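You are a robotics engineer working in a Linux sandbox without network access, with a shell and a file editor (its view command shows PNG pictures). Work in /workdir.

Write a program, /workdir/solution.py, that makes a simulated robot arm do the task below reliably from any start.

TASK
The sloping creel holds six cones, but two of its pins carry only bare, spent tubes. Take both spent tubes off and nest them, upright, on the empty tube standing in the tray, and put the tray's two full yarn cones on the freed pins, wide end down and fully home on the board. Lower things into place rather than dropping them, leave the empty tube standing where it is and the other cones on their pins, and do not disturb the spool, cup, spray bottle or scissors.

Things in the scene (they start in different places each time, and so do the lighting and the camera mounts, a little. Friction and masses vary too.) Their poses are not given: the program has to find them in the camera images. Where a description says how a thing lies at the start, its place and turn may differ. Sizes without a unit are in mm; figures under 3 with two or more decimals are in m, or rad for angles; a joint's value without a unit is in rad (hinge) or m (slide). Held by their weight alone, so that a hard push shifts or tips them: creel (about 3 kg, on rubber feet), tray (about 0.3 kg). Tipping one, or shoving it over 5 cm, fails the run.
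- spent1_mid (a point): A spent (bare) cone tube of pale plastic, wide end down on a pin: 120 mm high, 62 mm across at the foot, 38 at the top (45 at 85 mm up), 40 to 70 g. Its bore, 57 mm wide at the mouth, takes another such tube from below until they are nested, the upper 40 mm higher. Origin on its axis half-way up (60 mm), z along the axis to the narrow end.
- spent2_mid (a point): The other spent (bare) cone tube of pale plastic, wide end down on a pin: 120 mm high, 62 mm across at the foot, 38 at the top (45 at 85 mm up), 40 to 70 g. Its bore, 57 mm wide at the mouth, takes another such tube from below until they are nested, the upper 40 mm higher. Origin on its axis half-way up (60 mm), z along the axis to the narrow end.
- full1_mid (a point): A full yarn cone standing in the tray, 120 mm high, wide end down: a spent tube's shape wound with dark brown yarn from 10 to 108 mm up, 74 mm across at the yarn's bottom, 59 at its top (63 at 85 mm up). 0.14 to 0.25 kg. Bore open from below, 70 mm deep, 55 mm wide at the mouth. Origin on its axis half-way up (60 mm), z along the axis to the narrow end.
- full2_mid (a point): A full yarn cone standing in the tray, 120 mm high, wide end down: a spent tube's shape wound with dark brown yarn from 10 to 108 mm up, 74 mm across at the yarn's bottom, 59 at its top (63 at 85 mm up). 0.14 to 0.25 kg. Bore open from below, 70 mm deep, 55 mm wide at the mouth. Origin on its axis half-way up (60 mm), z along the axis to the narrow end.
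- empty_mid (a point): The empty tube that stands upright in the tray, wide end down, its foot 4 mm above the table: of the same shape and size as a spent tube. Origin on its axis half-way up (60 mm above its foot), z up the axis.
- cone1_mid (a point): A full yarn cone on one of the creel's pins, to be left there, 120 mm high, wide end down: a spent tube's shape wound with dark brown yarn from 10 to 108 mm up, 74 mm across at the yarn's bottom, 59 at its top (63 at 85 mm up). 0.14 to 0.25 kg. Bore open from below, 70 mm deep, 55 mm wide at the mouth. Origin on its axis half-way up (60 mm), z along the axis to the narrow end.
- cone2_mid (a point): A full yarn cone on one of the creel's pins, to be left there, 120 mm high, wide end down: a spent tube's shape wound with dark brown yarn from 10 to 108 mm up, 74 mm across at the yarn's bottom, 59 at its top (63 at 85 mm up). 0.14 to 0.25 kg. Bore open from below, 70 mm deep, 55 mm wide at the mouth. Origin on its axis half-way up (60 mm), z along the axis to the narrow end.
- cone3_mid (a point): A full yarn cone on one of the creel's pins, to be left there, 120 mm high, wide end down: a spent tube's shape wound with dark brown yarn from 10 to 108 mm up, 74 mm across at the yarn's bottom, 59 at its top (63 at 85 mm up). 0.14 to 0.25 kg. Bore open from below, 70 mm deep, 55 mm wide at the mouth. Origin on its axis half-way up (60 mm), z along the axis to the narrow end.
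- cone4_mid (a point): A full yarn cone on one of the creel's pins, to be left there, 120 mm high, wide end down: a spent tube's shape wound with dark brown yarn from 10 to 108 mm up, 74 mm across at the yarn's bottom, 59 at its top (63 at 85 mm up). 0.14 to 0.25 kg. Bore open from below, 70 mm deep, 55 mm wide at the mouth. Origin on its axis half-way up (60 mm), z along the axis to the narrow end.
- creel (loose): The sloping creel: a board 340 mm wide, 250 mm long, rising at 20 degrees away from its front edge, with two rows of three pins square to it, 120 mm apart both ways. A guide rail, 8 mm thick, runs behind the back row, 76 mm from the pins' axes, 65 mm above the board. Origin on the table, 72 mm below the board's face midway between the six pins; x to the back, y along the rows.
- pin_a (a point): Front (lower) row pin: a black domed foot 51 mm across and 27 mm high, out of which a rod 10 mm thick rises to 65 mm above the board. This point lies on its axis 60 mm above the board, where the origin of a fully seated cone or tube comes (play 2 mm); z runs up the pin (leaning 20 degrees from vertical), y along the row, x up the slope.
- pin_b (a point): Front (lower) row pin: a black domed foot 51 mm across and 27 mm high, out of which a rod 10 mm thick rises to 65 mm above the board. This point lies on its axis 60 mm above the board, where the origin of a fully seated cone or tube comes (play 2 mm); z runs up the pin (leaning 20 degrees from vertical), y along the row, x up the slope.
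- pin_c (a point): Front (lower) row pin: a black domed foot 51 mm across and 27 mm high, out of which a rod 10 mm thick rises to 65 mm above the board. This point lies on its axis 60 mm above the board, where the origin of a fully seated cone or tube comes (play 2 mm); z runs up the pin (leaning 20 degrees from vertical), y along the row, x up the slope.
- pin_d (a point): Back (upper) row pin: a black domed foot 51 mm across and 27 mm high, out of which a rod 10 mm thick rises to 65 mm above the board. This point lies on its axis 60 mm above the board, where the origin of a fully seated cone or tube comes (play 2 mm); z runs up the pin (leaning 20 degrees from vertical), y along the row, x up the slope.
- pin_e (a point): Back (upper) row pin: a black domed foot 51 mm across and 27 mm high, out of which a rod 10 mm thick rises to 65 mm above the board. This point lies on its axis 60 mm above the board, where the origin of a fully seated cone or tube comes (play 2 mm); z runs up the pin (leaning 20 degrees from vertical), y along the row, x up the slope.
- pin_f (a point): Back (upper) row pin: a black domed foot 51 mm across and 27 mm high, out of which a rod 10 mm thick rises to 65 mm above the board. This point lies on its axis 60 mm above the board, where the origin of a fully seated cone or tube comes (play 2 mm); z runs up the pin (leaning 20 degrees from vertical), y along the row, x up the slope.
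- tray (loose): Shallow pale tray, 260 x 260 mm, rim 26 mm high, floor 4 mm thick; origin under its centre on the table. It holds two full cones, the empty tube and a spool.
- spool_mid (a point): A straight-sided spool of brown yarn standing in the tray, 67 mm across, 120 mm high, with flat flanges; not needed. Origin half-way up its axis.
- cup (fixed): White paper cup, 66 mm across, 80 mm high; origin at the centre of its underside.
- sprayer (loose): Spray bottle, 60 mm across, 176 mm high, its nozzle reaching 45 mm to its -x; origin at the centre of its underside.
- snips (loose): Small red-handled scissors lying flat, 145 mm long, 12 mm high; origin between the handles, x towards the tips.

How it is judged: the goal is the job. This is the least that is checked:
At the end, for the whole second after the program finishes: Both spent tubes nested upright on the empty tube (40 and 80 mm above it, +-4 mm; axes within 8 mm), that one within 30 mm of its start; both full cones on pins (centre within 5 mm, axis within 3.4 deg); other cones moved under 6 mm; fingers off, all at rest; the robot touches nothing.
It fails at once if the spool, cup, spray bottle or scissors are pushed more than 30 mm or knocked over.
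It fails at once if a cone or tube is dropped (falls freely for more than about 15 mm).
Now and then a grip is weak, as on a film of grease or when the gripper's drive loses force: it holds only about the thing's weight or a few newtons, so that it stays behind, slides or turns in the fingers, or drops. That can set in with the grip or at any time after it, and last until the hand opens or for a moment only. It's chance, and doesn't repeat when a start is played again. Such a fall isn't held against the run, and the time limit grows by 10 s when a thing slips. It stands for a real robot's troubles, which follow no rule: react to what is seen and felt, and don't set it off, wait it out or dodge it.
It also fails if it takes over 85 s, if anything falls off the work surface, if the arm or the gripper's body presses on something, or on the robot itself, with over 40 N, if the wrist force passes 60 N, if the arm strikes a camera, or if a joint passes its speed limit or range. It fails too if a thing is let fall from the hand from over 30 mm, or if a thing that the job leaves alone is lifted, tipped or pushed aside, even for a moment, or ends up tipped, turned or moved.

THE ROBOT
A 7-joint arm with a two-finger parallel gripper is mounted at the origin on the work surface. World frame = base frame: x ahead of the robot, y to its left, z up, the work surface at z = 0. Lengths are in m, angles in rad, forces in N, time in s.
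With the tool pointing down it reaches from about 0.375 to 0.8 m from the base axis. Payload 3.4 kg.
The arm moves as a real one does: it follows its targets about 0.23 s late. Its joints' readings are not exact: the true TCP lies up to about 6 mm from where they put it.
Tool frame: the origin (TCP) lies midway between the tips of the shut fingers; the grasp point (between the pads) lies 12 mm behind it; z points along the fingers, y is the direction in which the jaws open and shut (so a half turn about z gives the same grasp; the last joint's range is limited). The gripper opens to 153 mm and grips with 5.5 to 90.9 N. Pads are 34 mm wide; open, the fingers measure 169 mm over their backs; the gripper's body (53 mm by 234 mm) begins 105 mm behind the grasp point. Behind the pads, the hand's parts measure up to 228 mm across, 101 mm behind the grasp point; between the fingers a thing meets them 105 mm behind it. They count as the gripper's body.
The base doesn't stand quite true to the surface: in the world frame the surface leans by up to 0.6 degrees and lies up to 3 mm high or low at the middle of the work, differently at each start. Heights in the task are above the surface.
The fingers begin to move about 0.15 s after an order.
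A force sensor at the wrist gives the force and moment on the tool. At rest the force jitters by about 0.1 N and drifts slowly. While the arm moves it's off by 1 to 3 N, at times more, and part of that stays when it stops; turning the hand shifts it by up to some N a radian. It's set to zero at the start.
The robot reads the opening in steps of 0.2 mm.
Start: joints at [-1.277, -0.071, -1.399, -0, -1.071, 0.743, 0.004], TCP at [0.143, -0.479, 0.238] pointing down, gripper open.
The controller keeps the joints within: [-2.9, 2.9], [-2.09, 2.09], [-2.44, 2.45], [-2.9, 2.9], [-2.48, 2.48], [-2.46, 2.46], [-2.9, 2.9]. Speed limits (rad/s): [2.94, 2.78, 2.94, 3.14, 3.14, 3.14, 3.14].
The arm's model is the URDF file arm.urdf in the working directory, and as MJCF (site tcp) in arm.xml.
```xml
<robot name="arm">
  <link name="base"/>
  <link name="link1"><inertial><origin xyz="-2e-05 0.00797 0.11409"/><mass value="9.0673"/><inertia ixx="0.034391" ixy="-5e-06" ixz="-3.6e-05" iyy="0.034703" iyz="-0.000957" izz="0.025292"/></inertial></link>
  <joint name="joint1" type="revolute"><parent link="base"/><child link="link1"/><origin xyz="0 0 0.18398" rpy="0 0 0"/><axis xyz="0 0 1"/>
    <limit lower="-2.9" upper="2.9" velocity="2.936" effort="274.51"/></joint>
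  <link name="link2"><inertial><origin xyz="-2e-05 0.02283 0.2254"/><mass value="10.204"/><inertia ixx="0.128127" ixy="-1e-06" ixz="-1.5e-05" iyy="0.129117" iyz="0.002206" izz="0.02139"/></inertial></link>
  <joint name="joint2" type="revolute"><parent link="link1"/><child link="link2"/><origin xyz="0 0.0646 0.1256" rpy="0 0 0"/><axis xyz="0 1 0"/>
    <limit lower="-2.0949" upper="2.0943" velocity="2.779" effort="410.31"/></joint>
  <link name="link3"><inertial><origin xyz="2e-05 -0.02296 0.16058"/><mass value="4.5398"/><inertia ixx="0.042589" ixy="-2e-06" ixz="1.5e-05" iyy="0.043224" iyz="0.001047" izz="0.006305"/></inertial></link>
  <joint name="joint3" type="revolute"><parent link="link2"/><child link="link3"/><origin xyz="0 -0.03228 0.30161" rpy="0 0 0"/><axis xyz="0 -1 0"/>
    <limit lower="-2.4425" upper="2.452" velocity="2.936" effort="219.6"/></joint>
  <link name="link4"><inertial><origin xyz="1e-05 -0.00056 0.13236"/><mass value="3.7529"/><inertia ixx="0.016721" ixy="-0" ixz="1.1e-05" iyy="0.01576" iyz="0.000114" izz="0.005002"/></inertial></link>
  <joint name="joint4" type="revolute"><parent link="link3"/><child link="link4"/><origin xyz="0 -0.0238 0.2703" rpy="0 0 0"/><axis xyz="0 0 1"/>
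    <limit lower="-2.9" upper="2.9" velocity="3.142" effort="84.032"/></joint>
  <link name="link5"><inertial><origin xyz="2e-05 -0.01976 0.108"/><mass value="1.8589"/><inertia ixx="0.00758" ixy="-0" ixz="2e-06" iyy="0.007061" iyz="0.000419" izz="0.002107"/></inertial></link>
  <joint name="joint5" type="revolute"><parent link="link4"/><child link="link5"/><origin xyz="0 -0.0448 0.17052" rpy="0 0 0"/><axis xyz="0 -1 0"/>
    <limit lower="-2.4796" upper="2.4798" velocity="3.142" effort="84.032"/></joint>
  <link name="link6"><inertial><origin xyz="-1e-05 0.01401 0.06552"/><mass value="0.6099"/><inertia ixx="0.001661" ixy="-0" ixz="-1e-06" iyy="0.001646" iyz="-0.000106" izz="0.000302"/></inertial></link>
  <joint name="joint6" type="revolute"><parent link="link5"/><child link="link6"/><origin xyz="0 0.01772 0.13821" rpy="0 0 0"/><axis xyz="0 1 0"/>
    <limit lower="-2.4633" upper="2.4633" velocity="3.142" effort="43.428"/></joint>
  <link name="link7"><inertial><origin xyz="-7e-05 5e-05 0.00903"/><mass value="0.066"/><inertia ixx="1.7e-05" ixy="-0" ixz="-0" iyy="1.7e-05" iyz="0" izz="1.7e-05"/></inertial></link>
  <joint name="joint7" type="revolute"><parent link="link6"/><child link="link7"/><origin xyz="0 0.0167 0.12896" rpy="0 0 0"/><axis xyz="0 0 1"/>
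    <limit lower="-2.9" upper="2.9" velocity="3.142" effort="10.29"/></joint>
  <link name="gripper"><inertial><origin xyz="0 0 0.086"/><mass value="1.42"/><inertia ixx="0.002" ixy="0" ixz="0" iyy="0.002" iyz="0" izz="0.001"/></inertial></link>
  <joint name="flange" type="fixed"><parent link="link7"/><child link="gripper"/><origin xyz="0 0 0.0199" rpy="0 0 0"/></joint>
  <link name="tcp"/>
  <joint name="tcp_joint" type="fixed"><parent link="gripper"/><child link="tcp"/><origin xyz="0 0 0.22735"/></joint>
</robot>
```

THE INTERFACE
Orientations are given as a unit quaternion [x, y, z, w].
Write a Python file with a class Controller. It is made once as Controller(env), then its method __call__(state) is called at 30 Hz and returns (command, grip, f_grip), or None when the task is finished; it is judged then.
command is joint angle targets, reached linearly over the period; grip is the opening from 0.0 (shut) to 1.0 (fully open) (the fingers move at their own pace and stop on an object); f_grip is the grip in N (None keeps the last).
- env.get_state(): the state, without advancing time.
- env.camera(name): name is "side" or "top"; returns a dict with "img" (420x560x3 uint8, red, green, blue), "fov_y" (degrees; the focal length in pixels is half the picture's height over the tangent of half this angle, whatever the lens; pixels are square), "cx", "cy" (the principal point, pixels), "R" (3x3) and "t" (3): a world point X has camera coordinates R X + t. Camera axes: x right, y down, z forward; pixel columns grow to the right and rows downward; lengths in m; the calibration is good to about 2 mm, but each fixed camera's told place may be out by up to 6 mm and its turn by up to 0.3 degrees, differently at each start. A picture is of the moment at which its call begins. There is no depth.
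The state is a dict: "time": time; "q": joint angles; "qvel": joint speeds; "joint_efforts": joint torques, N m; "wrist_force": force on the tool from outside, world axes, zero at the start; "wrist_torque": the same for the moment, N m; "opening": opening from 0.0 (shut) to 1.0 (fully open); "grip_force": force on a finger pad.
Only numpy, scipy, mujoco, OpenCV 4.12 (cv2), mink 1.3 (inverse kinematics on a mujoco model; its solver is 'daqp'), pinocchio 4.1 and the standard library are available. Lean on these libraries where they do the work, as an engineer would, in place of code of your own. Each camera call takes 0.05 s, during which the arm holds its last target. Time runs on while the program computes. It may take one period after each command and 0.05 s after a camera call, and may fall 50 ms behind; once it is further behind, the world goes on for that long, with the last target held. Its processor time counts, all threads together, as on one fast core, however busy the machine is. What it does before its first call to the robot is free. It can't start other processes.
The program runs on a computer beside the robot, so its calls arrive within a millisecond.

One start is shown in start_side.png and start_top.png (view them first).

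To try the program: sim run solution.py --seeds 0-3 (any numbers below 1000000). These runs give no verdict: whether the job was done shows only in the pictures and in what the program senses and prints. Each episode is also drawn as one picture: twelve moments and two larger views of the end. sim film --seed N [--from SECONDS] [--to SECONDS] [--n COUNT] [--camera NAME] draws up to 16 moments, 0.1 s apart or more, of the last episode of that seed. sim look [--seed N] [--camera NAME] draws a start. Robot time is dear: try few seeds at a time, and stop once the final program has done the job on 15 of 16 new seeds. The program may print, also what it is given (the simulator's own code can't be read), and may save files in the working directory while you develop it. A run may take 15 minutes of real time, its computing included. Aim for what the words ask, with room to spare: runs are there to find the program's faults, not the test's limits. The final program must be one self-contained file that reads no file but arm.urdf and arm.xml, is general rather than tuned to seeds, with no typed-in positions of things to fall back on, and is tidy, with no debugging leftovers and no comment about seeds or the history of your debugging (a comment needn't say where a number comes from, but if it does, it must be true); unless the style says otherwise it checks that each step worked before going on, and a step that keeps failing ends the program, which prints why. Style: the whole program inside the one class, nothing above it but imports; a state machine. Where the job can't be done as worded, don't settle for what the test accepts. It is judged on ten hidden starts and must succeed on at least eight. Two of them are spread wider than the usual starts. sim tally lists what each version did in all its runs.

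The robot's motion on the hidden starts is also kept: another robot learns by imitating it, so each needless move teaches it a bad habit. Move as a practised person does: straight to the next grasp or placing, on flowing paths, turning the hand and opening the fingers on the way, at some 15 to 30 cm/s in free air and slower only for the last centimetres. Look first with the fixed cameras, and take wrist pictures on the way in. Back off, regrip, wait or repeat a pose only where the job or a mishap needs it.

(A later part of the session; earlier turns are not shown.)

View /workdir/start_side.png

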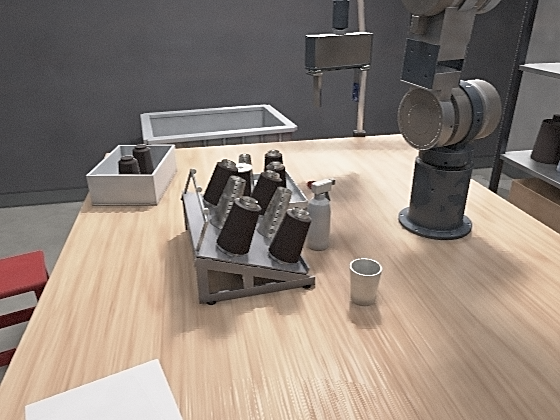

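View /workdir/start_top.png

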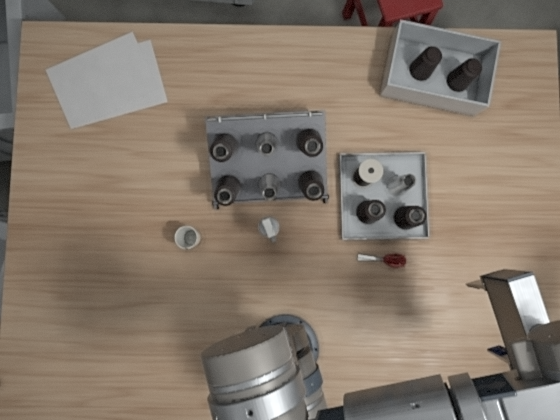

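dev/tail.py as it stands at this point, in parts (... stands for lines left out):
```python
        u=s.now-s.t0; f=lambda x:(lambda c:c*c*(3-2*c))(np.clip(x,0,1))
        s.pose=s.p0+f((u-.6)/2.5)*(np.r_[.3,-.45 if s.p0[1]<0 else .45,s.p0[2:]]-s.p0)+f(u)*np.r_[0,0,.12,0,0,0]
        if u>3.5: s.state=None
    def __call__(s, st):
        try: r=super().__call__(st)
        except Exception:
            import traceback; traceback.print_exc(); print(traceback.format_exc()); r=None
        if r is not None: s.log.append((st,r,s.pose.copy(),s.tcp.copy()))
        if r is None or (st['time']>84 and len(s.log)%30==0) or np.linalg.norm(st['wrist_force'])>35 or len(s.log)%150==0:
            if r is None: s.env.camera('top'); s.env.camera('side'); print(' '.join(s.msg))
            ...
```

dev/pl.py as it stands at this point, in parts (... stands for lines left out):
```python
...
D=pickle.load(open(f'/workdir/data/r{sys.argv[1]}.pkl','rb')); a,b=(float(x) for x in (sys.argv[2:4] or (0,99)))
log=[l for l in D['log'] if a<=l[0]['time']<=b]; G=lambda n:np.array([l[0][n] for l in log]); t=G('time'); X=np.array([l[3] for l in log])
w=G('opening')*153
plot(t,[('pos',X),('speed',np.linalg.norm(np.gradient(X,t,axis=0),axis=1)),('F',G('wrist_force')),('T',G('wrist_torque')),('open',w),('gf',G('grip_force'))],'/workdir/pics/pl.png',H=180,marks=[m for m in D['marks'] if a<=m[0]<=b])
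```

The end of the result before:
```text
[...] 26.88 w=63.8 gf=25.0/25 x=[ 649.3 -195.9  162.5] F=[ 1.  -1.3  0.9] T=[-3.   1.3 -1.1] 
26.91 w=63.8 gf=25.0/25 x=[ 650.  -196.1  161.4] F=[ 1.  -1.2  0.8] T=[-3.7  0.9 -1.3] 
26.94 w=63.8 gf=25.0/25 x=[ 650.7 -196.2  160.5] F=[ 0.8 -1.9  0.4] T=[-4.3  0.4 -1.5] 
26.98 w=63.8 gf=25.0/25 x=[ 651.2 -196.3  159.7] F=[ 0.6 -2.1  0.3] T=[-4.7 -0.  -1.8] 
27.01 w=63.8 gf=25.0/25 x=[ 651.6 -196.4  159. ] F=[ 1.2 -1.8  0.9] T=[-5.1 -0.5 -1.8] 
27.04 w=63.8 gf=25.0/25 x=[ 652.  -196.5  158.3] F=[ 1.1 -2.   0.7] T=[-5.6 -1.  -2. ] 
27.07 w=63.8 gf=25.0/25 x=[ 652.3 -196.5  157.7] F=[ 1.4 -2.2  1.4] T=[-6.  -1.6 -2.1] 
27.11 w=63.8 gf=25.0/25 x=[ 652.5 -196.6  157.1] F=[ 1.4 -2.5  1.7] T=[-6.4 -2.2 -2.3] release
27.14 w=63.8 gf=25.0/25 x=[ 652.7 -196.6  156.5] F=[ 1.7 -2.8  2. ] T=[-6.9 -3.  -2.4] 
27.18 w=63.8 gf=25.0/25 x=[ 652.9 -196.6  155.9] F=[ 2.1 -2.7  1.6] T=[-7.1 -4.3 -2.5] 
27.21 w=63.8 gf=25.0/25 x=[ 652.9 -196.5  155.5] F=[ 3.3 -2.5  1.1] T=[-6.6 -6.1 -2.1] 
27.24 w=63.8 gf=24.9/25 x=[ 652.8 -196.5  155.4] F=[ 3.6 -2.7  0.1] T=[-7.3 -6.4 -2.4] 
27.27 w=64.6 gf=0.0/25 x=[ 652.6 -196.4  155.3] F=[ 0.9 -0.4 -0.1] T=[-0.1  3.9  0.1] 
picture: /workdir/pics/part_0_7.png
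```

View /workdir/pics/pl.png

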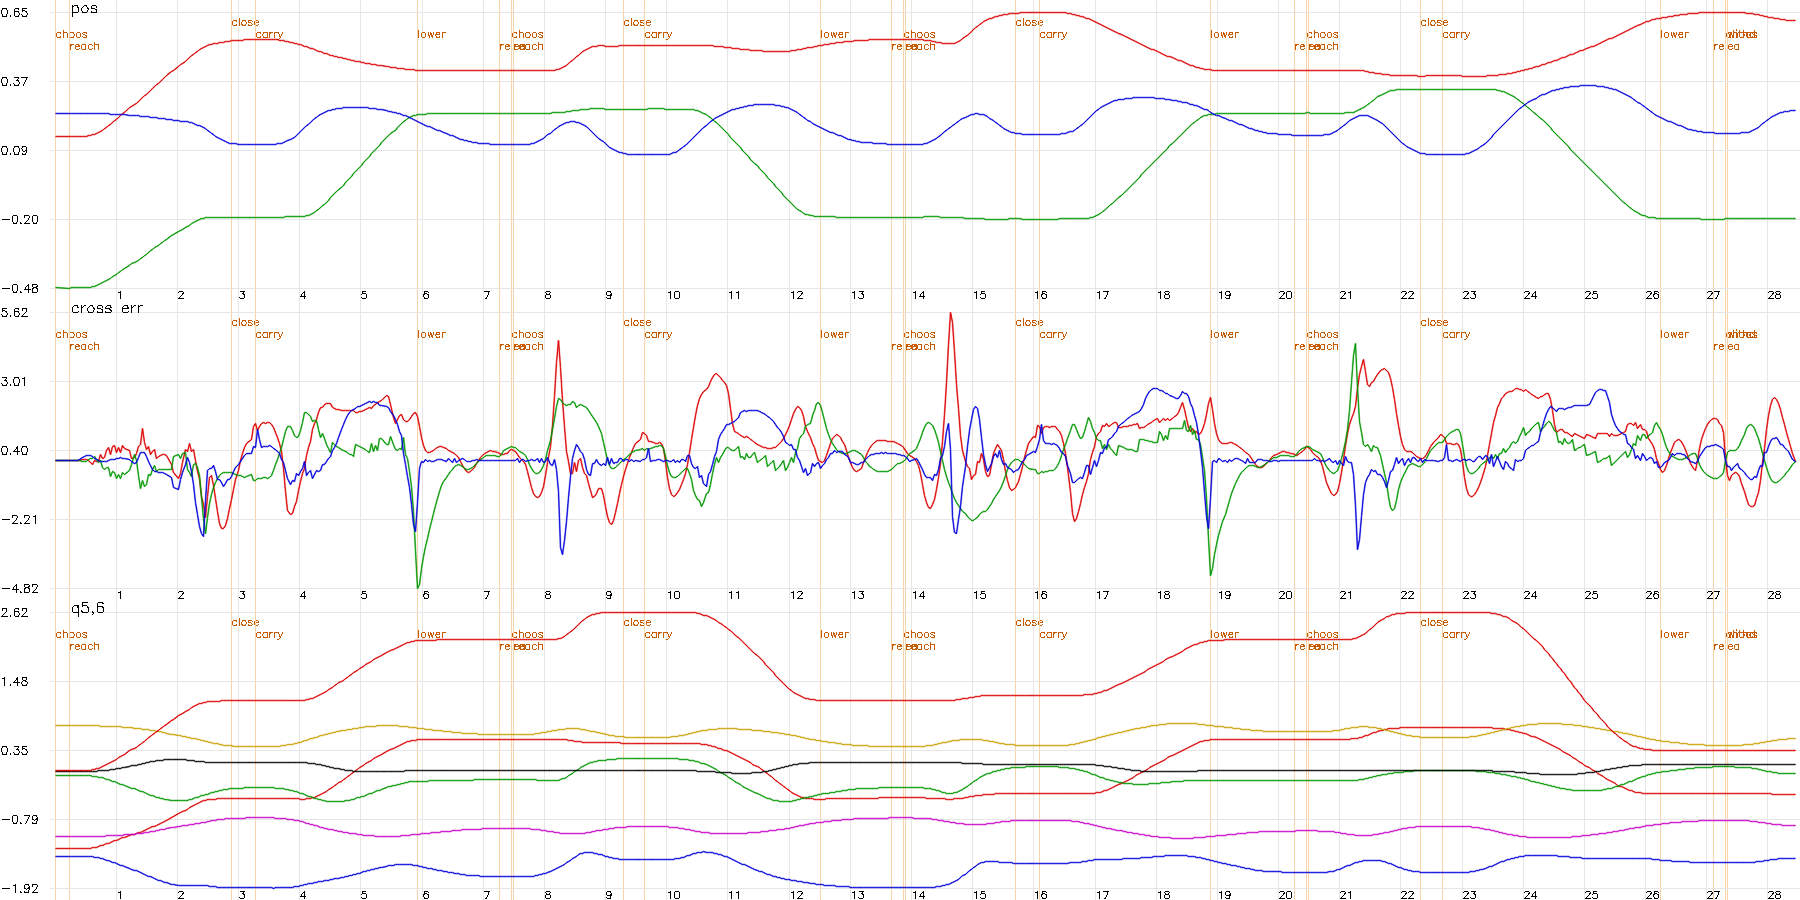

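```bash
cd /workdir; cp solution.py dev/v1.py; python3 - <<'E'
s=open('solution.py').read()
a=s.index("    def _survey(self):"); b=s.index("    def _follow(self):")
new='''    def _survey(self):
        """Find everything from above, then bring the side camera into agreement."""
        self.first_view = self._look("top")
        problem = self._read_scene(self.first_view)
        if problem:
            return self._give_up(problem)
        self._sight_things(self._look("side"))
        self._calibrate()
        self._choose()
        span = self.path.times[-1]
        for at, name in ((0.8, "top"), (0.35 * span + 0.6, "top"), (span - 0.6, "side")):
            self._later(at, self._sight_hand, name)

    def _choose(self):
        """Start on the next thing, or withdraw when none is left."""
        self.job = job = self._next_job()
        if job is None:
            end = self.pose + np.r_[0.11 * self.exit.axis, 0, 0, 0]
            self._plan(lambda: end)
            return self._enter(self._withdraw)
        job.thing.tries += 1
        if job.thing.tries > self.MAX_TRIES:
            return self._give_up(f"could not move a {job.thing.kind} in {self.MAX_TRIES} tries")
        if not self._plan_reach():
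            return self._give_up(f"no room for the hand to reach a {job.thing.kind}")
        self._enter(self._reach)

    def _reach(self):
        self._follow()
        if self.path.clock >= self.path.exit_time:
            self.opening = self.OPENING[self.job.thing.kind]
        if self.path.clock >= self.path.times[-1] + 0.1:
            self.opening, self.force = 0.0, self.FORCE[self.job.thing.kind]
            self._later(0.15, self._sight_hand, "side")
            self._enter(self._close)

    def _close(self):
        """Wait for the fingers to stop, and check by their opening that they have the thing."""
        self._follow()
        job, waited = self.job, self.now - self.entered
        if waited < 0.3 or (self.closing > 0.0005 and waited < 1.5):
            return None
        if abs(self.width - self._girth(job.thing.kind, job.grip)) > 0.009:
            return self._start_review()
        foot, axis = self._where(job.thing)
        job.grip = (self.tcp - self._pose_on(job.thing, 0.0, job.lean, job.heading)[:3]) @ axis
        job.width, job.start = self.width, self.tcp.copy()
        self._start_carry(job.target)
        if not self.placed:
            self._later(self.path.entry_time - 0.4, self._sight_hand, "side")

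    def _start_carry(self, target):
        self.job.target = target
        if not self._plan_carry():
            return self._give_up(f"no clear way to set the {target.kind} down")
        self._enter(self._carry)

    def _carry(self):
        self._follow()
        job = self.job
        if not self._still_held():
            return self._after_loss()
        if job.slide > 0.008 and job.rise < 0.04 and not job.returning:
            job.returning = True
            return self._enter(self._halt)
        if self.path.clock > self.path.entry_time + 0.25:
            self.rest_force = np.median(self.forces, axis=0)
            self._enter(self._lower)

    def _halt(self):
        """The thing is sliding as it is lifted: stop, and set it back to grip it afresh."""
        if not self._still_held():
            self._after_loss()
        elif self.now - self.entered > 0.4:
            self._start_carry(self.job.origin)

    def _lower(self):
        """Go down until the seat pushes back, or the fingers slide down the thing's taper."""
        self._follow()
        job = self.job
        if not self._still_held():
            return self._after_loss()
        axis = self._where(job.target)[1]
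        gap = (self.tcp - self.path.goal()[:3]) @ axis
        push = (np.mean(self.forces[-2:], axis=0) - self.rest_force) @ axis
        wedged = job.slide - self._slide() > 0.005
        if wedged or push > (self.SEAT_FORCE[job.thing.kind] if gap < 0.004 else 8.0):
            job.gap = gap
            self.pose[:3] += ((self.tcp - self.pose[:3]) @ axis + 0.0005) * axis
            if gap < (0.025 if job.lean else 0.008):
                self.opening = self.width + 0.02
                return self._enter(self._release)
        elif self.path.clock < self.path.times[-1] + 0.4:
            return None
        if job.returning:
            return self._give_up(f"the {job.thing.kind} will not go down, nor back where it was")
        job.returning = self.doubt = True
        self.exit = Record(axis=axis, length=max(0.02, self.path.entry - gap))
        self._start_carry(job.origin)

    def _release(self):
        job = self.job
        if self.width > self.opening - 0.018:
            thing, target = job.thing, job.target
            thing.site, thing.offset, thing.axis = target.site, target.offset, target.axis
            if not (job.returning or job.lean):
                self.placed.append(thing)
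            self.exit = Record(axis=self._approach(thing), length=self.HEIGHT - job.grip + 0.005)
            self._start_review() if self.doubt or job.lean else self._choose()
        elif self.now - self.entered > 1.5:
            self._give_up("the fingers do not open")

    def _after_loss(self):
        """The fingers are empty: regrip a thing that stayed behind, look for one that fell."""
        job = self.job
        self.opening = self.OPENING[job.thing.kind]
        self.exit = Record(axis=self._approach(job.thing), length=0.0)
        self.doubt = job.lean or job.lift > 0.012
        self._enter(self._reopen)

    def _reopen(self):
        if self.now - self.entered > 0.4:
            self._start_review() if self.doubt else self._choose()

    def _start_review(self):
        """Take the arm out of the top camera's sight of the work."""
        self.opening = max(self.OPENING.values())
        self.agenda.clear()
        self.calibrating = self.doubt = False
        bearing = np.copysign(1.3, self.tcp[1])
        end = np.r_[0.48 * np.cos(bearing), 0.48 * np.sin(bearing), 0.28, 0, 0, max(0.0, bearing)]
        self._plan(lambda: end, Record(axis=self.UP, length=0.0), self._hand_points(self.opening), self._obstacles())
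        self._enter(self._review)

    def _review(self):
        self._follow()
        if self.path.clock > self.path.times[-1] + 1.5:
            self._look("top"), self._look("side")
            self._give_up("review")

    def _withdraw(self):
        self._follow()
        if self.path.clock > self.path.times[-1] + 0.3:
            self.state = None

    # ----------------------------------------------------------------- the job

    def _next_job(self):
        """Alternate between the creel and the tray, so that the hand never crosses empty."""
        waiting = [t for t in self.things if t.wanted and not any(t is p for p in self.placed)]
        if not waiting:
            return None
        free = [i for i in range(6) if not any(t.site == i for t in self.things)]
        cones = [t for t in waiting if t.kind == "cone"]
        if free and cones:
            stack = self._where(self.empty)[0]
            thing = min(cones, key=lambda t: np.linalg.norm((self._where(t)[0] - stack) * [0.7, 1, 1]))
            target = self._thing("cone", free[0], self.PIN_PLAY * self.layout.creel[:, 0])
        else:
            thing = min((t for t in waiting if t.kind == "tube"),
                        key=lambda t: np.linalg.norm(self._where(t)[0] - self.tcp))
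            level = 1 + sum(t.kind == "tube" for t in self.placed)
            target = self._thing("tube", self.empty.site, self.empty.offset + level * self.NEST_RISE * self.UP)
        return Record(thing=thing, target=target, origin=copy(thing), grip=self.GRIP_HEIGHT, lean=0.0,
                      slide=0.0, rise=0.0, lift=0.0, returning=False)

    @staticmethod
    def _thing(kind, site, offset=(0, 0, 0), wanted=False):
        return Record(kind=kind, site=site, offset=np.array(offset, float), axis=None, wanted=wanted, tries=0)

    def _where(self, thing):
        """Foot and axis of a thing, in the world frame."""
        layout = self.layout
        return layout.feet[thing.site] + thing.offset, layout.axes[thing.site] if thing.axis is None else thing.axis

    def _approach(self, thing):
        """The direction from which a thing is reached: its own axis, or from above if it lies."""
        return self._where(thing)[1] if thing.axis is None else self.UP

    def _girth(self, kind, height):
        (h0, r0), (h1, r1) = self.SHAPES[kind]
        return 2 * (r0 + (r1 - r0) * (height - h0) / (h1 - h0))

    def _slide(self):
        """How far the tapered thing has slid out of the fingers, told by their opening."""
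        kind = self.job.thing.kind
        return (self.job.width - self.width) / (self._girth(kind, 0.0) - self._girth(kind, 1.0))

    def _still_held(self):
        job = self.job
        if self.width < self._girth(job.thing.kind, self.HEIGHT) - 0.003:
            return False
        job.slide = max(job.slide, self._slide())
        job.rise = max(job.rise, np.linalg.norm(self.tcp - job.start))
        job.lift = max(job.lift, job.rise - job.slide)
        return True

    # ---------------------------------------------------------------- planning

    @staticmethod
    def _rotations(poses):
        """Tool frames of poses (x, y, z, tilt about x, tilt about y, heading of the jaws)."""
        poses = np.atleast_2d(poses)
        c, s, o = np.cos(poses[:, 5]), np.sin(poses[:, 5]), np.zeros(len(poses))
        down = np.stack([-s, c, o, c, s, o, o, o, o - 1], axis=1).reshape(-1, 3, 3)
        return Rotation.from_rotvec(np.c_[poses[:, 3:5], o]).as_matrix() @ down

    def _pose_on(self, thing, height, lean, heading):
        """The hand's pose when it grips a thing at a height, its fingers leaning off the thing's axis."""
        foot, axis = self._where(thing)
        jaws = np.array([np.cos(heading), np.sin(heading), 0.0])
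        back = cv2.Rodrigues(-lean * jaws if thing.axis is None else lean * jaws)[0] @ axis
        tilt = np.array([-back[1], back[0]]) / np.sinc(np.arccos(min(back[2], 1.0)) / np.pi)
        return np.r_[foot + height * axis - (0.007 if lean else 0.0) * back, tilt, heading]

    def _obstacles(self, skip=lambda thing: False):
        """Everything in the way, as cylinders (foot, axis, length, radius)."""
        rows = [np.r_[foot, self.UP, self.TALLEST, 0.04] for foot in self.bystanders]
        for thing in self.things:
            if not skip(thing):
                foot, axis = self._where(thing)
                rows += [np.r_[foot, axis, top, self._girth(thing.kind, top - 0.04) / 2] for top in (0.06, 0.12)]
        up_slope, along, normal = self.layout.creel.T
        rail = self.layout.feet[3] + 0.076 * up_slope + 0.065 * normal - 0.05 * along
        rows.append(np.r_[rail, along, 0.34, 0.007])
        for a, b in zip(self.rim, np.roll(self.rim, 1, axis=0)):
            rows.append(np.r_[a, (b - a) / 0.26, 0.26, 0.004])
        return np.array(rows)

    @staticmethod
    def _hand_points(width):
        """Points, in the tool frame, on the fingers and under the body."""
        points = [(x, side * (width / 2 + y), z) for x, side, (y, z) in product(
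            (-0.017, 0.0, 0.017), (-1, 1), ((0, 0), (0.008, 0), (0.010, -0.04), (0.014, -0.08)))]
        points += product((-0.0265, 0.0, 0.0265), np.linspace(-0.117, 0.117, 9), [-0.113])
        return np.array(points)

    def _clearance(self, poses, points, obstacles):
        """Distance from the hand's points to each obstacle (columns) at each pose (rows)."""
        world = (points @ self._rotations(poses).transpose(0, 2, 1) + poses[:, None, :3]).reshape(-1, 3)
        feet, axes, lengths, radii = obstacles[:, :3], obstacles[:, 3:6], obstacles[:, 6], obstacles[:, 7]
        along = world @ axes.T - (feet * axes).sum(1)
        square = (world ** 2).sum(1)[:, None] - 2 * world @ feet.T + (feet ** 2).sum(1)
        out = np.sqrt(np.maximum(square - along ** 2, 0)) - radii
        over = abs(along - lengths / 2) - lengths / 2
        gap = np.sqrt(np.maximum(out, 0) ** 2 + np.maximum(over, 0) ** 2) + np.minimum(np.maximum(out, over), 0)
        return gap.reshape(len(poses), len(points), -1).min(1)

    def _room(self, thing, pose, obstacles):
        """The least clearance of the open hand on its way down to a pose."""
        poses = pose + np.outer((0.0, 0.03, 0.06), np.r_[self._approach(thing), 0, 0, 0])
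        return self._clearance(poses, self._hand_points(self.OPENING[thing.kind]), obstacles).min()

    def _best_grip(self, thing, heights, obstacles):
        """Room, height and heading of a grip from above: deep, jaws up the slope, as far as there is room."""
        foot, _ = self._where(thing)
        usual = self.estimate[self.CREEL][2]
        headings = [h for h in usual + np.radians(np.arange(-90, 91, 10)) if h > np.arctan2(foot[1], foot[0]) - 1.1]
        grips = [(self._room(thing, self._pose_on(thing, height, 0.0, heading), obstacles), height, heading)
                 for height, heading in product(heights, headings)]
        return max(grips, key=lambda g: min(g[0], 0.013) - 0.1 * g[1] - 0.005 * abs(g[2] - usual))

    def _plan_reach(self):
        job = self.job
        thing = job.thing
        room, job.grip, job.heading = self._best_grip(
            thing, (self.GRIP_HEIGHT, self.GRIP_HEIGHT + 0.018), self._obstacles(lambda t: t is thing))
        entry = Record(axis=self._approach(thing), length=self.HEIGHT - job.grip + 0.012)
        grip = job.grip
        clear = self._plan(lambda: self._pose_on(thing, grip, job.lean, job.heading), entry,
                           self._hand_points(self.OPENING[thing.kind]), self._obstacles())
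        self.exit = Record(axis=entry.axis, length=0.06 if thing.site < 6 else 0.03)
        return clear and room > 0.002

    def _plan_carry(self):
        job = self.job
        target = job.target
        heading = job.heading
        if not job.returning:
            _, _, heading = self._best_grip(
                target, [job.grip], self._obstacles(lambda t: t is job.thing or t.site == target.site))
        grasp = self._pose_on(job.origin, job.grip + job.slide, job.lean, job.heading)
        held = [self._circle(*self._where(job.origin), height, self._girth(target.kind, height) / 2, 10)
                for height in (0.0, 0.1)] + [self._where(job.origin)[0]]
        points = np.vstack([self._hand_points(job.width), (np.vstack(held) - grasp[:3]) @ self._rotations(grasp)[0]])
        nested = target.site == self.empty.site
        entry = Record(axis=self._approach(target), length=0.11 if nested else 0.075 if target.site < 6 else 0.035)
        return self._plan(lambda: self._pose_on(target, job.grip + job.slide, job.lean, heading), entry,
                          points, self._obstacles(lambda t: t is job.thing), seat=True)

    def _arches(self, start, out, end, back):
        """Ways up, across and down with rounded corners, the quickest first."""
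        u = np.linspace(0, 1, 13)[:, None]
        rises = (0.03, 0.05, 0.075, 0.10, 0.13, 0.16, 0.19, 0.22, 0.26)
        options = []
        for rise, fall, sweep in product(rises if out.any() else [0.0], rises[:7], (0.05, 0.10, 0.20)):
            a, b = start[:3] + rise * out, end[:3] + fall * back
            span = np.linalg.norm(b - a)
            sweep = min(sweep, 0.48 * span)
            cost = span + sum(leg - 0.38 * min(leg, sweep) + 0.002 / min(leg, sweep) for leg in (rise, fall) if leg)
            options.append((cost, a, b, sweep * (b - a) / span))
        for _, a, b, leg in sorted(options, key=lambda option: option[0]):
            line = np.vstack([(1 - u) ** 2 * start[:3] + 2 * u * (1 - u) * a + u ** 2 * (a + leg),
                              a + leg + u[1:-1] * (b - a - 2 * leg),
                              (1 - u) ** 2 * (b - leg) + 2 * u * (1 - u) * b + u ** 2 * end[:3]])
            middle = (a + b) / 2 * [1, 1, 0]
            across = np.r_[0, np.cumsum(np.linalg.norm(np.diff(line[:, :2], axis=0), axis=1))][:, None]
            across /= across[-1]
            if np.linalg.norm(b - a) > 0.3:
                line += 4 * across * (1 - across) * middle * max(0.0, self.NEAREST / np.linalg.norm(middle) - 1)
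            run = np.r_[0, np.cumsum(np.linalg.norm(np.diff(line, axis=0), axis=1))]
            turned = np.minimum(run / run[-1] / 0.95, 1)[:, None]
            yield np.c_[line, start[3:] + turned ** 2 * (3 - 2 * turned) * (end[3:] - start[3:])]

    def _clear_arch(self, start, out, end, back, points, obstacles, margin):
        """The quickest arch that keeps its distance, or else the roomiest; and whether it is clear."""
        ends = self._clearance(np.array([start, end]), points, obstacles) - 0.003
        best = (-np.inf, None)
        for arch in self._arches(start, out, end, back):
            away = [np.linalg.norm(arch[:, :3] - pose[:3], axis=1)[:, None] for pose in (start, end)]
            needed = np.minimum(margin, np.minimum(ends[0] + 0.06 * away[0], ends[1] + 0.06 * away[1]))
            spare = (self._clearance(arch, points, obstacles) - needed).min()
            if spare >= 0:
                return arch, True
            best = max(best, (spare, arch), key=lambda entry: entry[0])
        return best[1], best[0] > -0.008

    def _plan(self, goal, entry=None, points=None, obstacles=None, seat=False):
        """Plan and time a path to goal(), which may yet move a little; return whether it is clear."""
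        start, end = self.pose.copy(), goal()
        corners, clear = np.array([start, end]), True
        beyond = 0.025 if seat else 0.0
        if entry:
            out, back = np.r_[self.exit.axis, 0, 0, 0], np.r_[entry.axis, 0, 0, 0]
            above = (start - end) @ back
            if np.linalg.norm(start - end - above * back) < 0.03:
                corners = np.array([start, end + min(max(above - 0.02, above / 2), entry.length) * back, end])
            else:
                arch, clear = self._clear_arch(start + self.exit.length * out, out[:3], end + entry.length * back,
                                               back[:3], points, obstacles, 0.03 if seat else 0.02)
                corners = np.vstack([start, arch, end])
            corners = np.vstack([corners, end - beyond * back])
        run = np.r_[0, np.cumsum(np.linalg.norm(np.diff(corners[:, :3], axis=0), axis=1) + 1e-9)]
        at, step = np.linspace(0, run[-1], int(run[-1] / 0.001) + 3, retstep=True)
        poses = np.stack([np.interp(at, run, column) for column in corners.T], axis=1)
        rate = cv2.blur(np.gradient(poses, step, axis=0), (1, 41))
        bend = np.linalg.norm(np.gradient(rate[:, :3], step, axis=0), axis=1)
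        speed = np.minimum(np.sqrt(1.5 * self.ACCEL / (bend + 1e-6)),
                           self.TURN_RATE / (np.linalg.norm(rate[:, 3:], axis=1) + 1e-6))
        speed = np.minimum(speed, self.SPEED)
        left = run[-1] - beyond - at
        if seat:
            speed = np.minimum(speed, 0.025 + 6.0 * at)
            speed = np.minimum(speed, np.where(left < entry.length - 0.015, 0.11, np.inf))
            speed = np.minimum(speed, np.maximum(self.CREEP, 5.0 * (left - 0.001)))
        speed[[0, -1]] = 0.0
        energy = speed ** 2 / (2 * self.ACCEL)
        energy = np.minimum(np.minimum.accumulate(energy - at) + at,
                            np.minimum.accumulate((energy + 0.7 * at)[::-1])[::-1] - 0.7 * at)
        speed = np.sqrt(2 * self.ACCEL * np.maximum(energy, 0))
        times = np.r_[0, np.cumsum(2 * step / (speed[1:] + speed[:-1]))]
        length = entry.length if entry else 0.0
        self.path = Record(poses=poses, times=times, clock=0.0, goal=goal, planned=end, shift=np.zeros(6),
                           entry=length, entry_time=np.interp(-length, -left, times),
                           exit_time=np.interp(self.exit.length, at, times))
        return clear

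'''
s=s[:a]+new+s[b:]
s=s.replace("from itertools import permutations, product\nfrom pathlib import Path\n","from copy import copy\nfrom itertools import product\n")
s=s.replace("    CLEARANCE = 0.020\n","    NEAREST = 0.42\n    TALLEST = 0.176\n    MAX_TRIES = 4\n    PIN_PLAY = 0.002\n    SEAT_FORCE = {\"tube\": 2.5, \"cone\": 4.0}\n")
s=s.replace("""        self.was, self.width = self.width, sensed["opening"] * self.STROKE
        self.pad_force = sensed["grip_force"]
""","""        width = sensed["opening"] * self.STROKE
        self.closing, self.width = self.width - width, width
""")
s=s.replace("        self.state = self._survey\n","        self.exit = Record(axis=np.zeros(3), length=0.0)\n        self.calibrating, self.doubt = True, False\n        self.state = self._survey\n")
s=s.replace("            self.agenda.pop(0)[1]()\n","            _, action, arguments = self.agenda.pop(0)\n            action(*arguments)\n")
s=s.replace("    def _give_up(self","    def _later(self, delay, action, *arguments):\n        insort(self.agenda, (self.now + delay, action, arguments), key=lambda entry: entry[0])\n\n    def _give_up(self").replace("from copy","from bisect import insort\nfrom copy")
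s=s.replace("        self.agenda.insert(0, (self.now, self._calibrate))","        self._later(0.0, self._calibrate)")
s=s.replace('''        q = np.array(self.env.get_state()["q"])
''','''        if not self.calibrating:
            return
        q = np.array(self.env.get_state()["q"])
''')
s=s.replace('else "cone", i, i in bare)','else "cone", i, wanted=i in bare)').replace('len(self.things), kind == "cone")','len(self.things), wanted=kind == "cone")')
s=s.replace("        known = np.zeros(grey.shape","        corners = np.array([[1, 1, 0], [1, -1, 0], [-1, -1, 0], [-1, 1, 0]]) * 0.13 + 0.022 * self.UP\n        self.rim = self._laid(corners, tray[None])[0]\n        known = np.zeros(grey.shape")
open('solution.py','w').write(s)
t=open('dev/tail.py').read()
a=t.index("    def _give_up"); b=t.index("    def __call__(s, st):")
t=t[:a]+"""    def _plan(s,*a,**k):
        r=super()._plan(*a,**k)
        if not r: s.msg.append('NOTCLEAR')
        return r
"""+t[b:]
t=t.replace("        if r is not None: s.log","""        if r is not None and INJECT: r=s.inject(r)
        if r is not None: s.log""")
t+="""    def inject(s,r):
        if not hasattr(s,'inj'):
            g=np.random.default_rng(); s.inj=dict(n=int(g.choice(INJECT['n'])),u=g.uniform(*INJECT['u']),t=None)
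        i=s.inj
        if i['t'] is None and s.state in (s._carry,s._lower) and len(s.placed)==i['n'] and s.path.clock>i['u']*s.path.entry_time:
            i['t']=s.now; s.msg.append(f"INJECT {s.now:.1f} u={i['u']:.2f} at {np.round(s.tcp*1e3)}")
        if i['t'] is not None and s.now<i['t']+.3: s.hold=s.now+.25; return r[0],(s.job.width+.012)/s.STROKE,r[2]
        return r
"""
open('dev/tail.py','w').write(t)
g=open('dev/go.sh').read().replace("cat solution.py dev/tail.py > dev/logged.py",'cat solution.py dev/tail.py > dev/logged.py; echo "INJECT=${2:-None}" >> dev/logged.py')
open('dev/go.sh','w').write(g)
E
cat > dev/fake.py <<'E'
# kinematic stand-in for the arm on saved first pictures: checks planning, IK and clearances without robot time
import sys,os,time; sys.path.insert(0,'/workdir'); os.chdir('/workdir')
from common import *; from solution import Controller
np.set_printoptions(precision=2,suppress=True,linewidth=220)
class Env:
    def camera(s,n): return s.c[n]
    def get_state(s): return s.s
class C(Controller):
    move=None
    def _sight_hand(s,n): pass
    def _inspect(s,*a): return True
    def _calibrate(s):
        super()._calibrate()
        if s.move: s.move(s)
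    def _enter(s,st):
        if st==s._carry: s.info.append(f'{s.job.thing.site}:{s.job.grip*1e3:.0f}/{np.degrees(s.pose[5]):.0f}')
        if st==s._release: s.info.append(f'>{np.degrees(s.pose[5]):.0f}')
        super()._enter(st)
def run(i,move=None):
    d=load(i); e=Env(); e.c={n:d[n][0] for n in('top','side')}; e.s=dict(d['state']); c=C(e); c.info=[]; c.move=move
    Q=[e.s['q']]*7; t=0; worst=[]; cl=[]; err=0; X=[]; w=.153
    while t<85:
        t0=time.process_time(); r=c(e.s); worst.append(time.process_time()-t0)
        if r is None: break
        t+=1/30; Q.append(r[0]); err=max(err,np.linalg.norm(c._kinematics(r[0]+c.joint_error)[0]-c.pose[:3])); X.append(c.pose.copy())
        goal=r[1]*.153
        if goal==0: goal=c._girth(c.job.thing.kind,c.job.grip)
        w+=np.clip(goal-w,-.007,.007); F=np.zeros(3)
        if c.state==c._lower:
            ax=c._where(c.job.target)[1]; F=ax*max(0,-(c.tcp-c.path.goal()[:3])@ax)*6000
        e.s.update(time=t,q=Q[-7],opening=w/.153,wrist_force=F)
    Q=np.array(Q); X=np.array(X)
    print(i,f'T={t:.1f} len={np.linalg.norm(np.diff(X[:,:3],axis=0),axis=1).sum():.2f} zmax={X[:,2].max():.2f} cpu',np.sort(worst)[-3:],f'ik={err*1e3:.1f} q3={Q[:,2].min():.2f} q7={Q[:,6].max():.2f} v={abs(np.diff(Q,axis=0)).max()*30:.1f}',' '.join(c.info))
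    return X
if __name__=='__main__':
    im=np.full((1200,1600,3),255,np.uint8)
    for i in range(16):
        X=run(i); cv2.polylines(im,[np.c_[(i%4)*400+200-X[:,1]*400,(i//4)*300+280-X[:,2]*400].astype(np.int32)],False,(0,0,0),1,cv2.LINE_AA)
    cv2.imwrite('pics/pl.png',im)
E
cd dev; python3 fake.py
```

View /workdir/pics/pl.png

```text
0 T=27.0 len=4.32 zmax=0.31 cpu [0.09 0.12 1.09] ik=0.0 q3=-2.25 q7=2.12 v=1.2 0:62/-7 >-7 8:62/-7 >-7 4:62/-7 >-7 7:62/-7 >-7
1 T=29.5 len=5.05 zmax=0.33 cpu [0.1  0.14 1.  ] ik=0.0 q3=-1.91 q7=2.00 v=1.8 0:80/6 >6 8:62/6 >36 3:62/6 >6 7:62/6 >6
2 T=29.0 len=4.87 zmax=0.31 cpu [0.06 0.08 0.84] ik=0.0 q3=-2.18 q7=2.18 v=1.3 0:62/-5 >-5 7:62/-5 >-5 4:62/-5 >-5 8:62/-5 >-5
3 T=26.2 len=4.10 zmax=0.32 cpu [0.07 0.1  0.86] ik=0.0 q3=-2.30 q7=2.52 v=1.4 4:62/1 >1 7:62/1 >1 2:62/-49 >1 8:62/1 >-49
4 T=29.0 len=4.93 zmax=0.32 cpu [0.08 0.15 0.89] ik=0.0 q3=-1.83 q7=2.39 v=0.9 4:62/-6 >-6 8:62/-6 >-6 2:62/-6 >-6 7:62/-6 >-6
5 T=28.7 len=4.82 zmax=0.32 cpu [0.08 0.15 0.94] ik=0.0 q3=-1.87 q7=2.17 v=0.9 0:62/-3 >-3 8:62/-3 >-3 3:62/-3 >-3 7:62/-3 >-3
6 T=27.0 len=4.32 zmax=0.33 cpu [0.08 0.12 0.88] ik=0.0 q3=-2.16 q7=2.11 v=1.2 0:62/-22 >-2 8:62/-2 >-22 3:62/-2 >-2 7:62/-2 >-2
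7 T=28.6 len=4.75 zmax=0.35 cpu [0.08 0.22 0.96] ik=0.0 q3=-1.92 q7=2.52 v=0.9 0:62/-4 >-4 8:62/-4 >-4 3:62/-4 >-4 7:62/-14 >-4
8 T=25.7 len=3.90 zmax=0.34 cpu [0.03 0.23 0.91] ik=0.0 q3=-2.34 q7=2.15 v=1.7 0:62/-36 >4 7:62/4 >-26 3:62/4 >4 8:62/4 >4
9 T=27.4 len=4.46 zmax=0.33 cpu [0.11 0.15 0.85] ik=0.0 q3=-2.07 q7=2.02 v=0.9 1:62/4 >4 7:62/4 >4 4:62/4 >4 8:62/4 >4
10 T=30.7 len=5.30 zmax=0.32 cpu [0.12 0.23 0.91] ik=0.0 q3=-1.98 q7=2.57 v=1.1 2:80/-5 >-5 8:62/-5 >45 5:62/-5 >-5 7:62/-5 >-5
11 T=30.6 len=5.33 zmax=0.30 cpu [0.11 0.11 0.9 ] ik=0.0 q3=-1.84 q7=2.69 v=1.0 3:62/-6 >-6 7:62/-6 >-6 2:62/-6 >-6 8:62/-6 >-6
12 T=26.8 len=4.29 zmax=0.32 cpu [0.08 0.09 0.93] ik=0.0 q3=-2.08 q7=2.28 v=0.9 1:62/-4 >-4 8:62/-4 >-4 5:62/-4 >-4 7:62/-14 >-4
13 T=29.4 len=5.02 zmax=0.34 cpu [0.22 0.29 0.9 ] ik=0.0 q3=-2.07 q7=1.96 v=1.3 1:62/27 >-3 8:62/-3 >17 3:62/-3 >-3 7:62/-3 >-3
14 T=25.7 len=3.91 zmax=0.30 cpu [0.07 0.11 0.85] ik=0.0 q3=-2.29 q7=2.07 v=1.2 2:62/5 >5 8:80/5 >5 5:62/5 >5 7:62/5 >5
15 T=29.1 len=4.95 zmax=0.35 cpu [0.12 0.16 0.87] ik=0.0 q3=-2.15 q7=2.31 v=1.2 1:62/-6 >-6 7:62/-6 >-6 5:62/-6 >-6 8:62/-6 >-6
```

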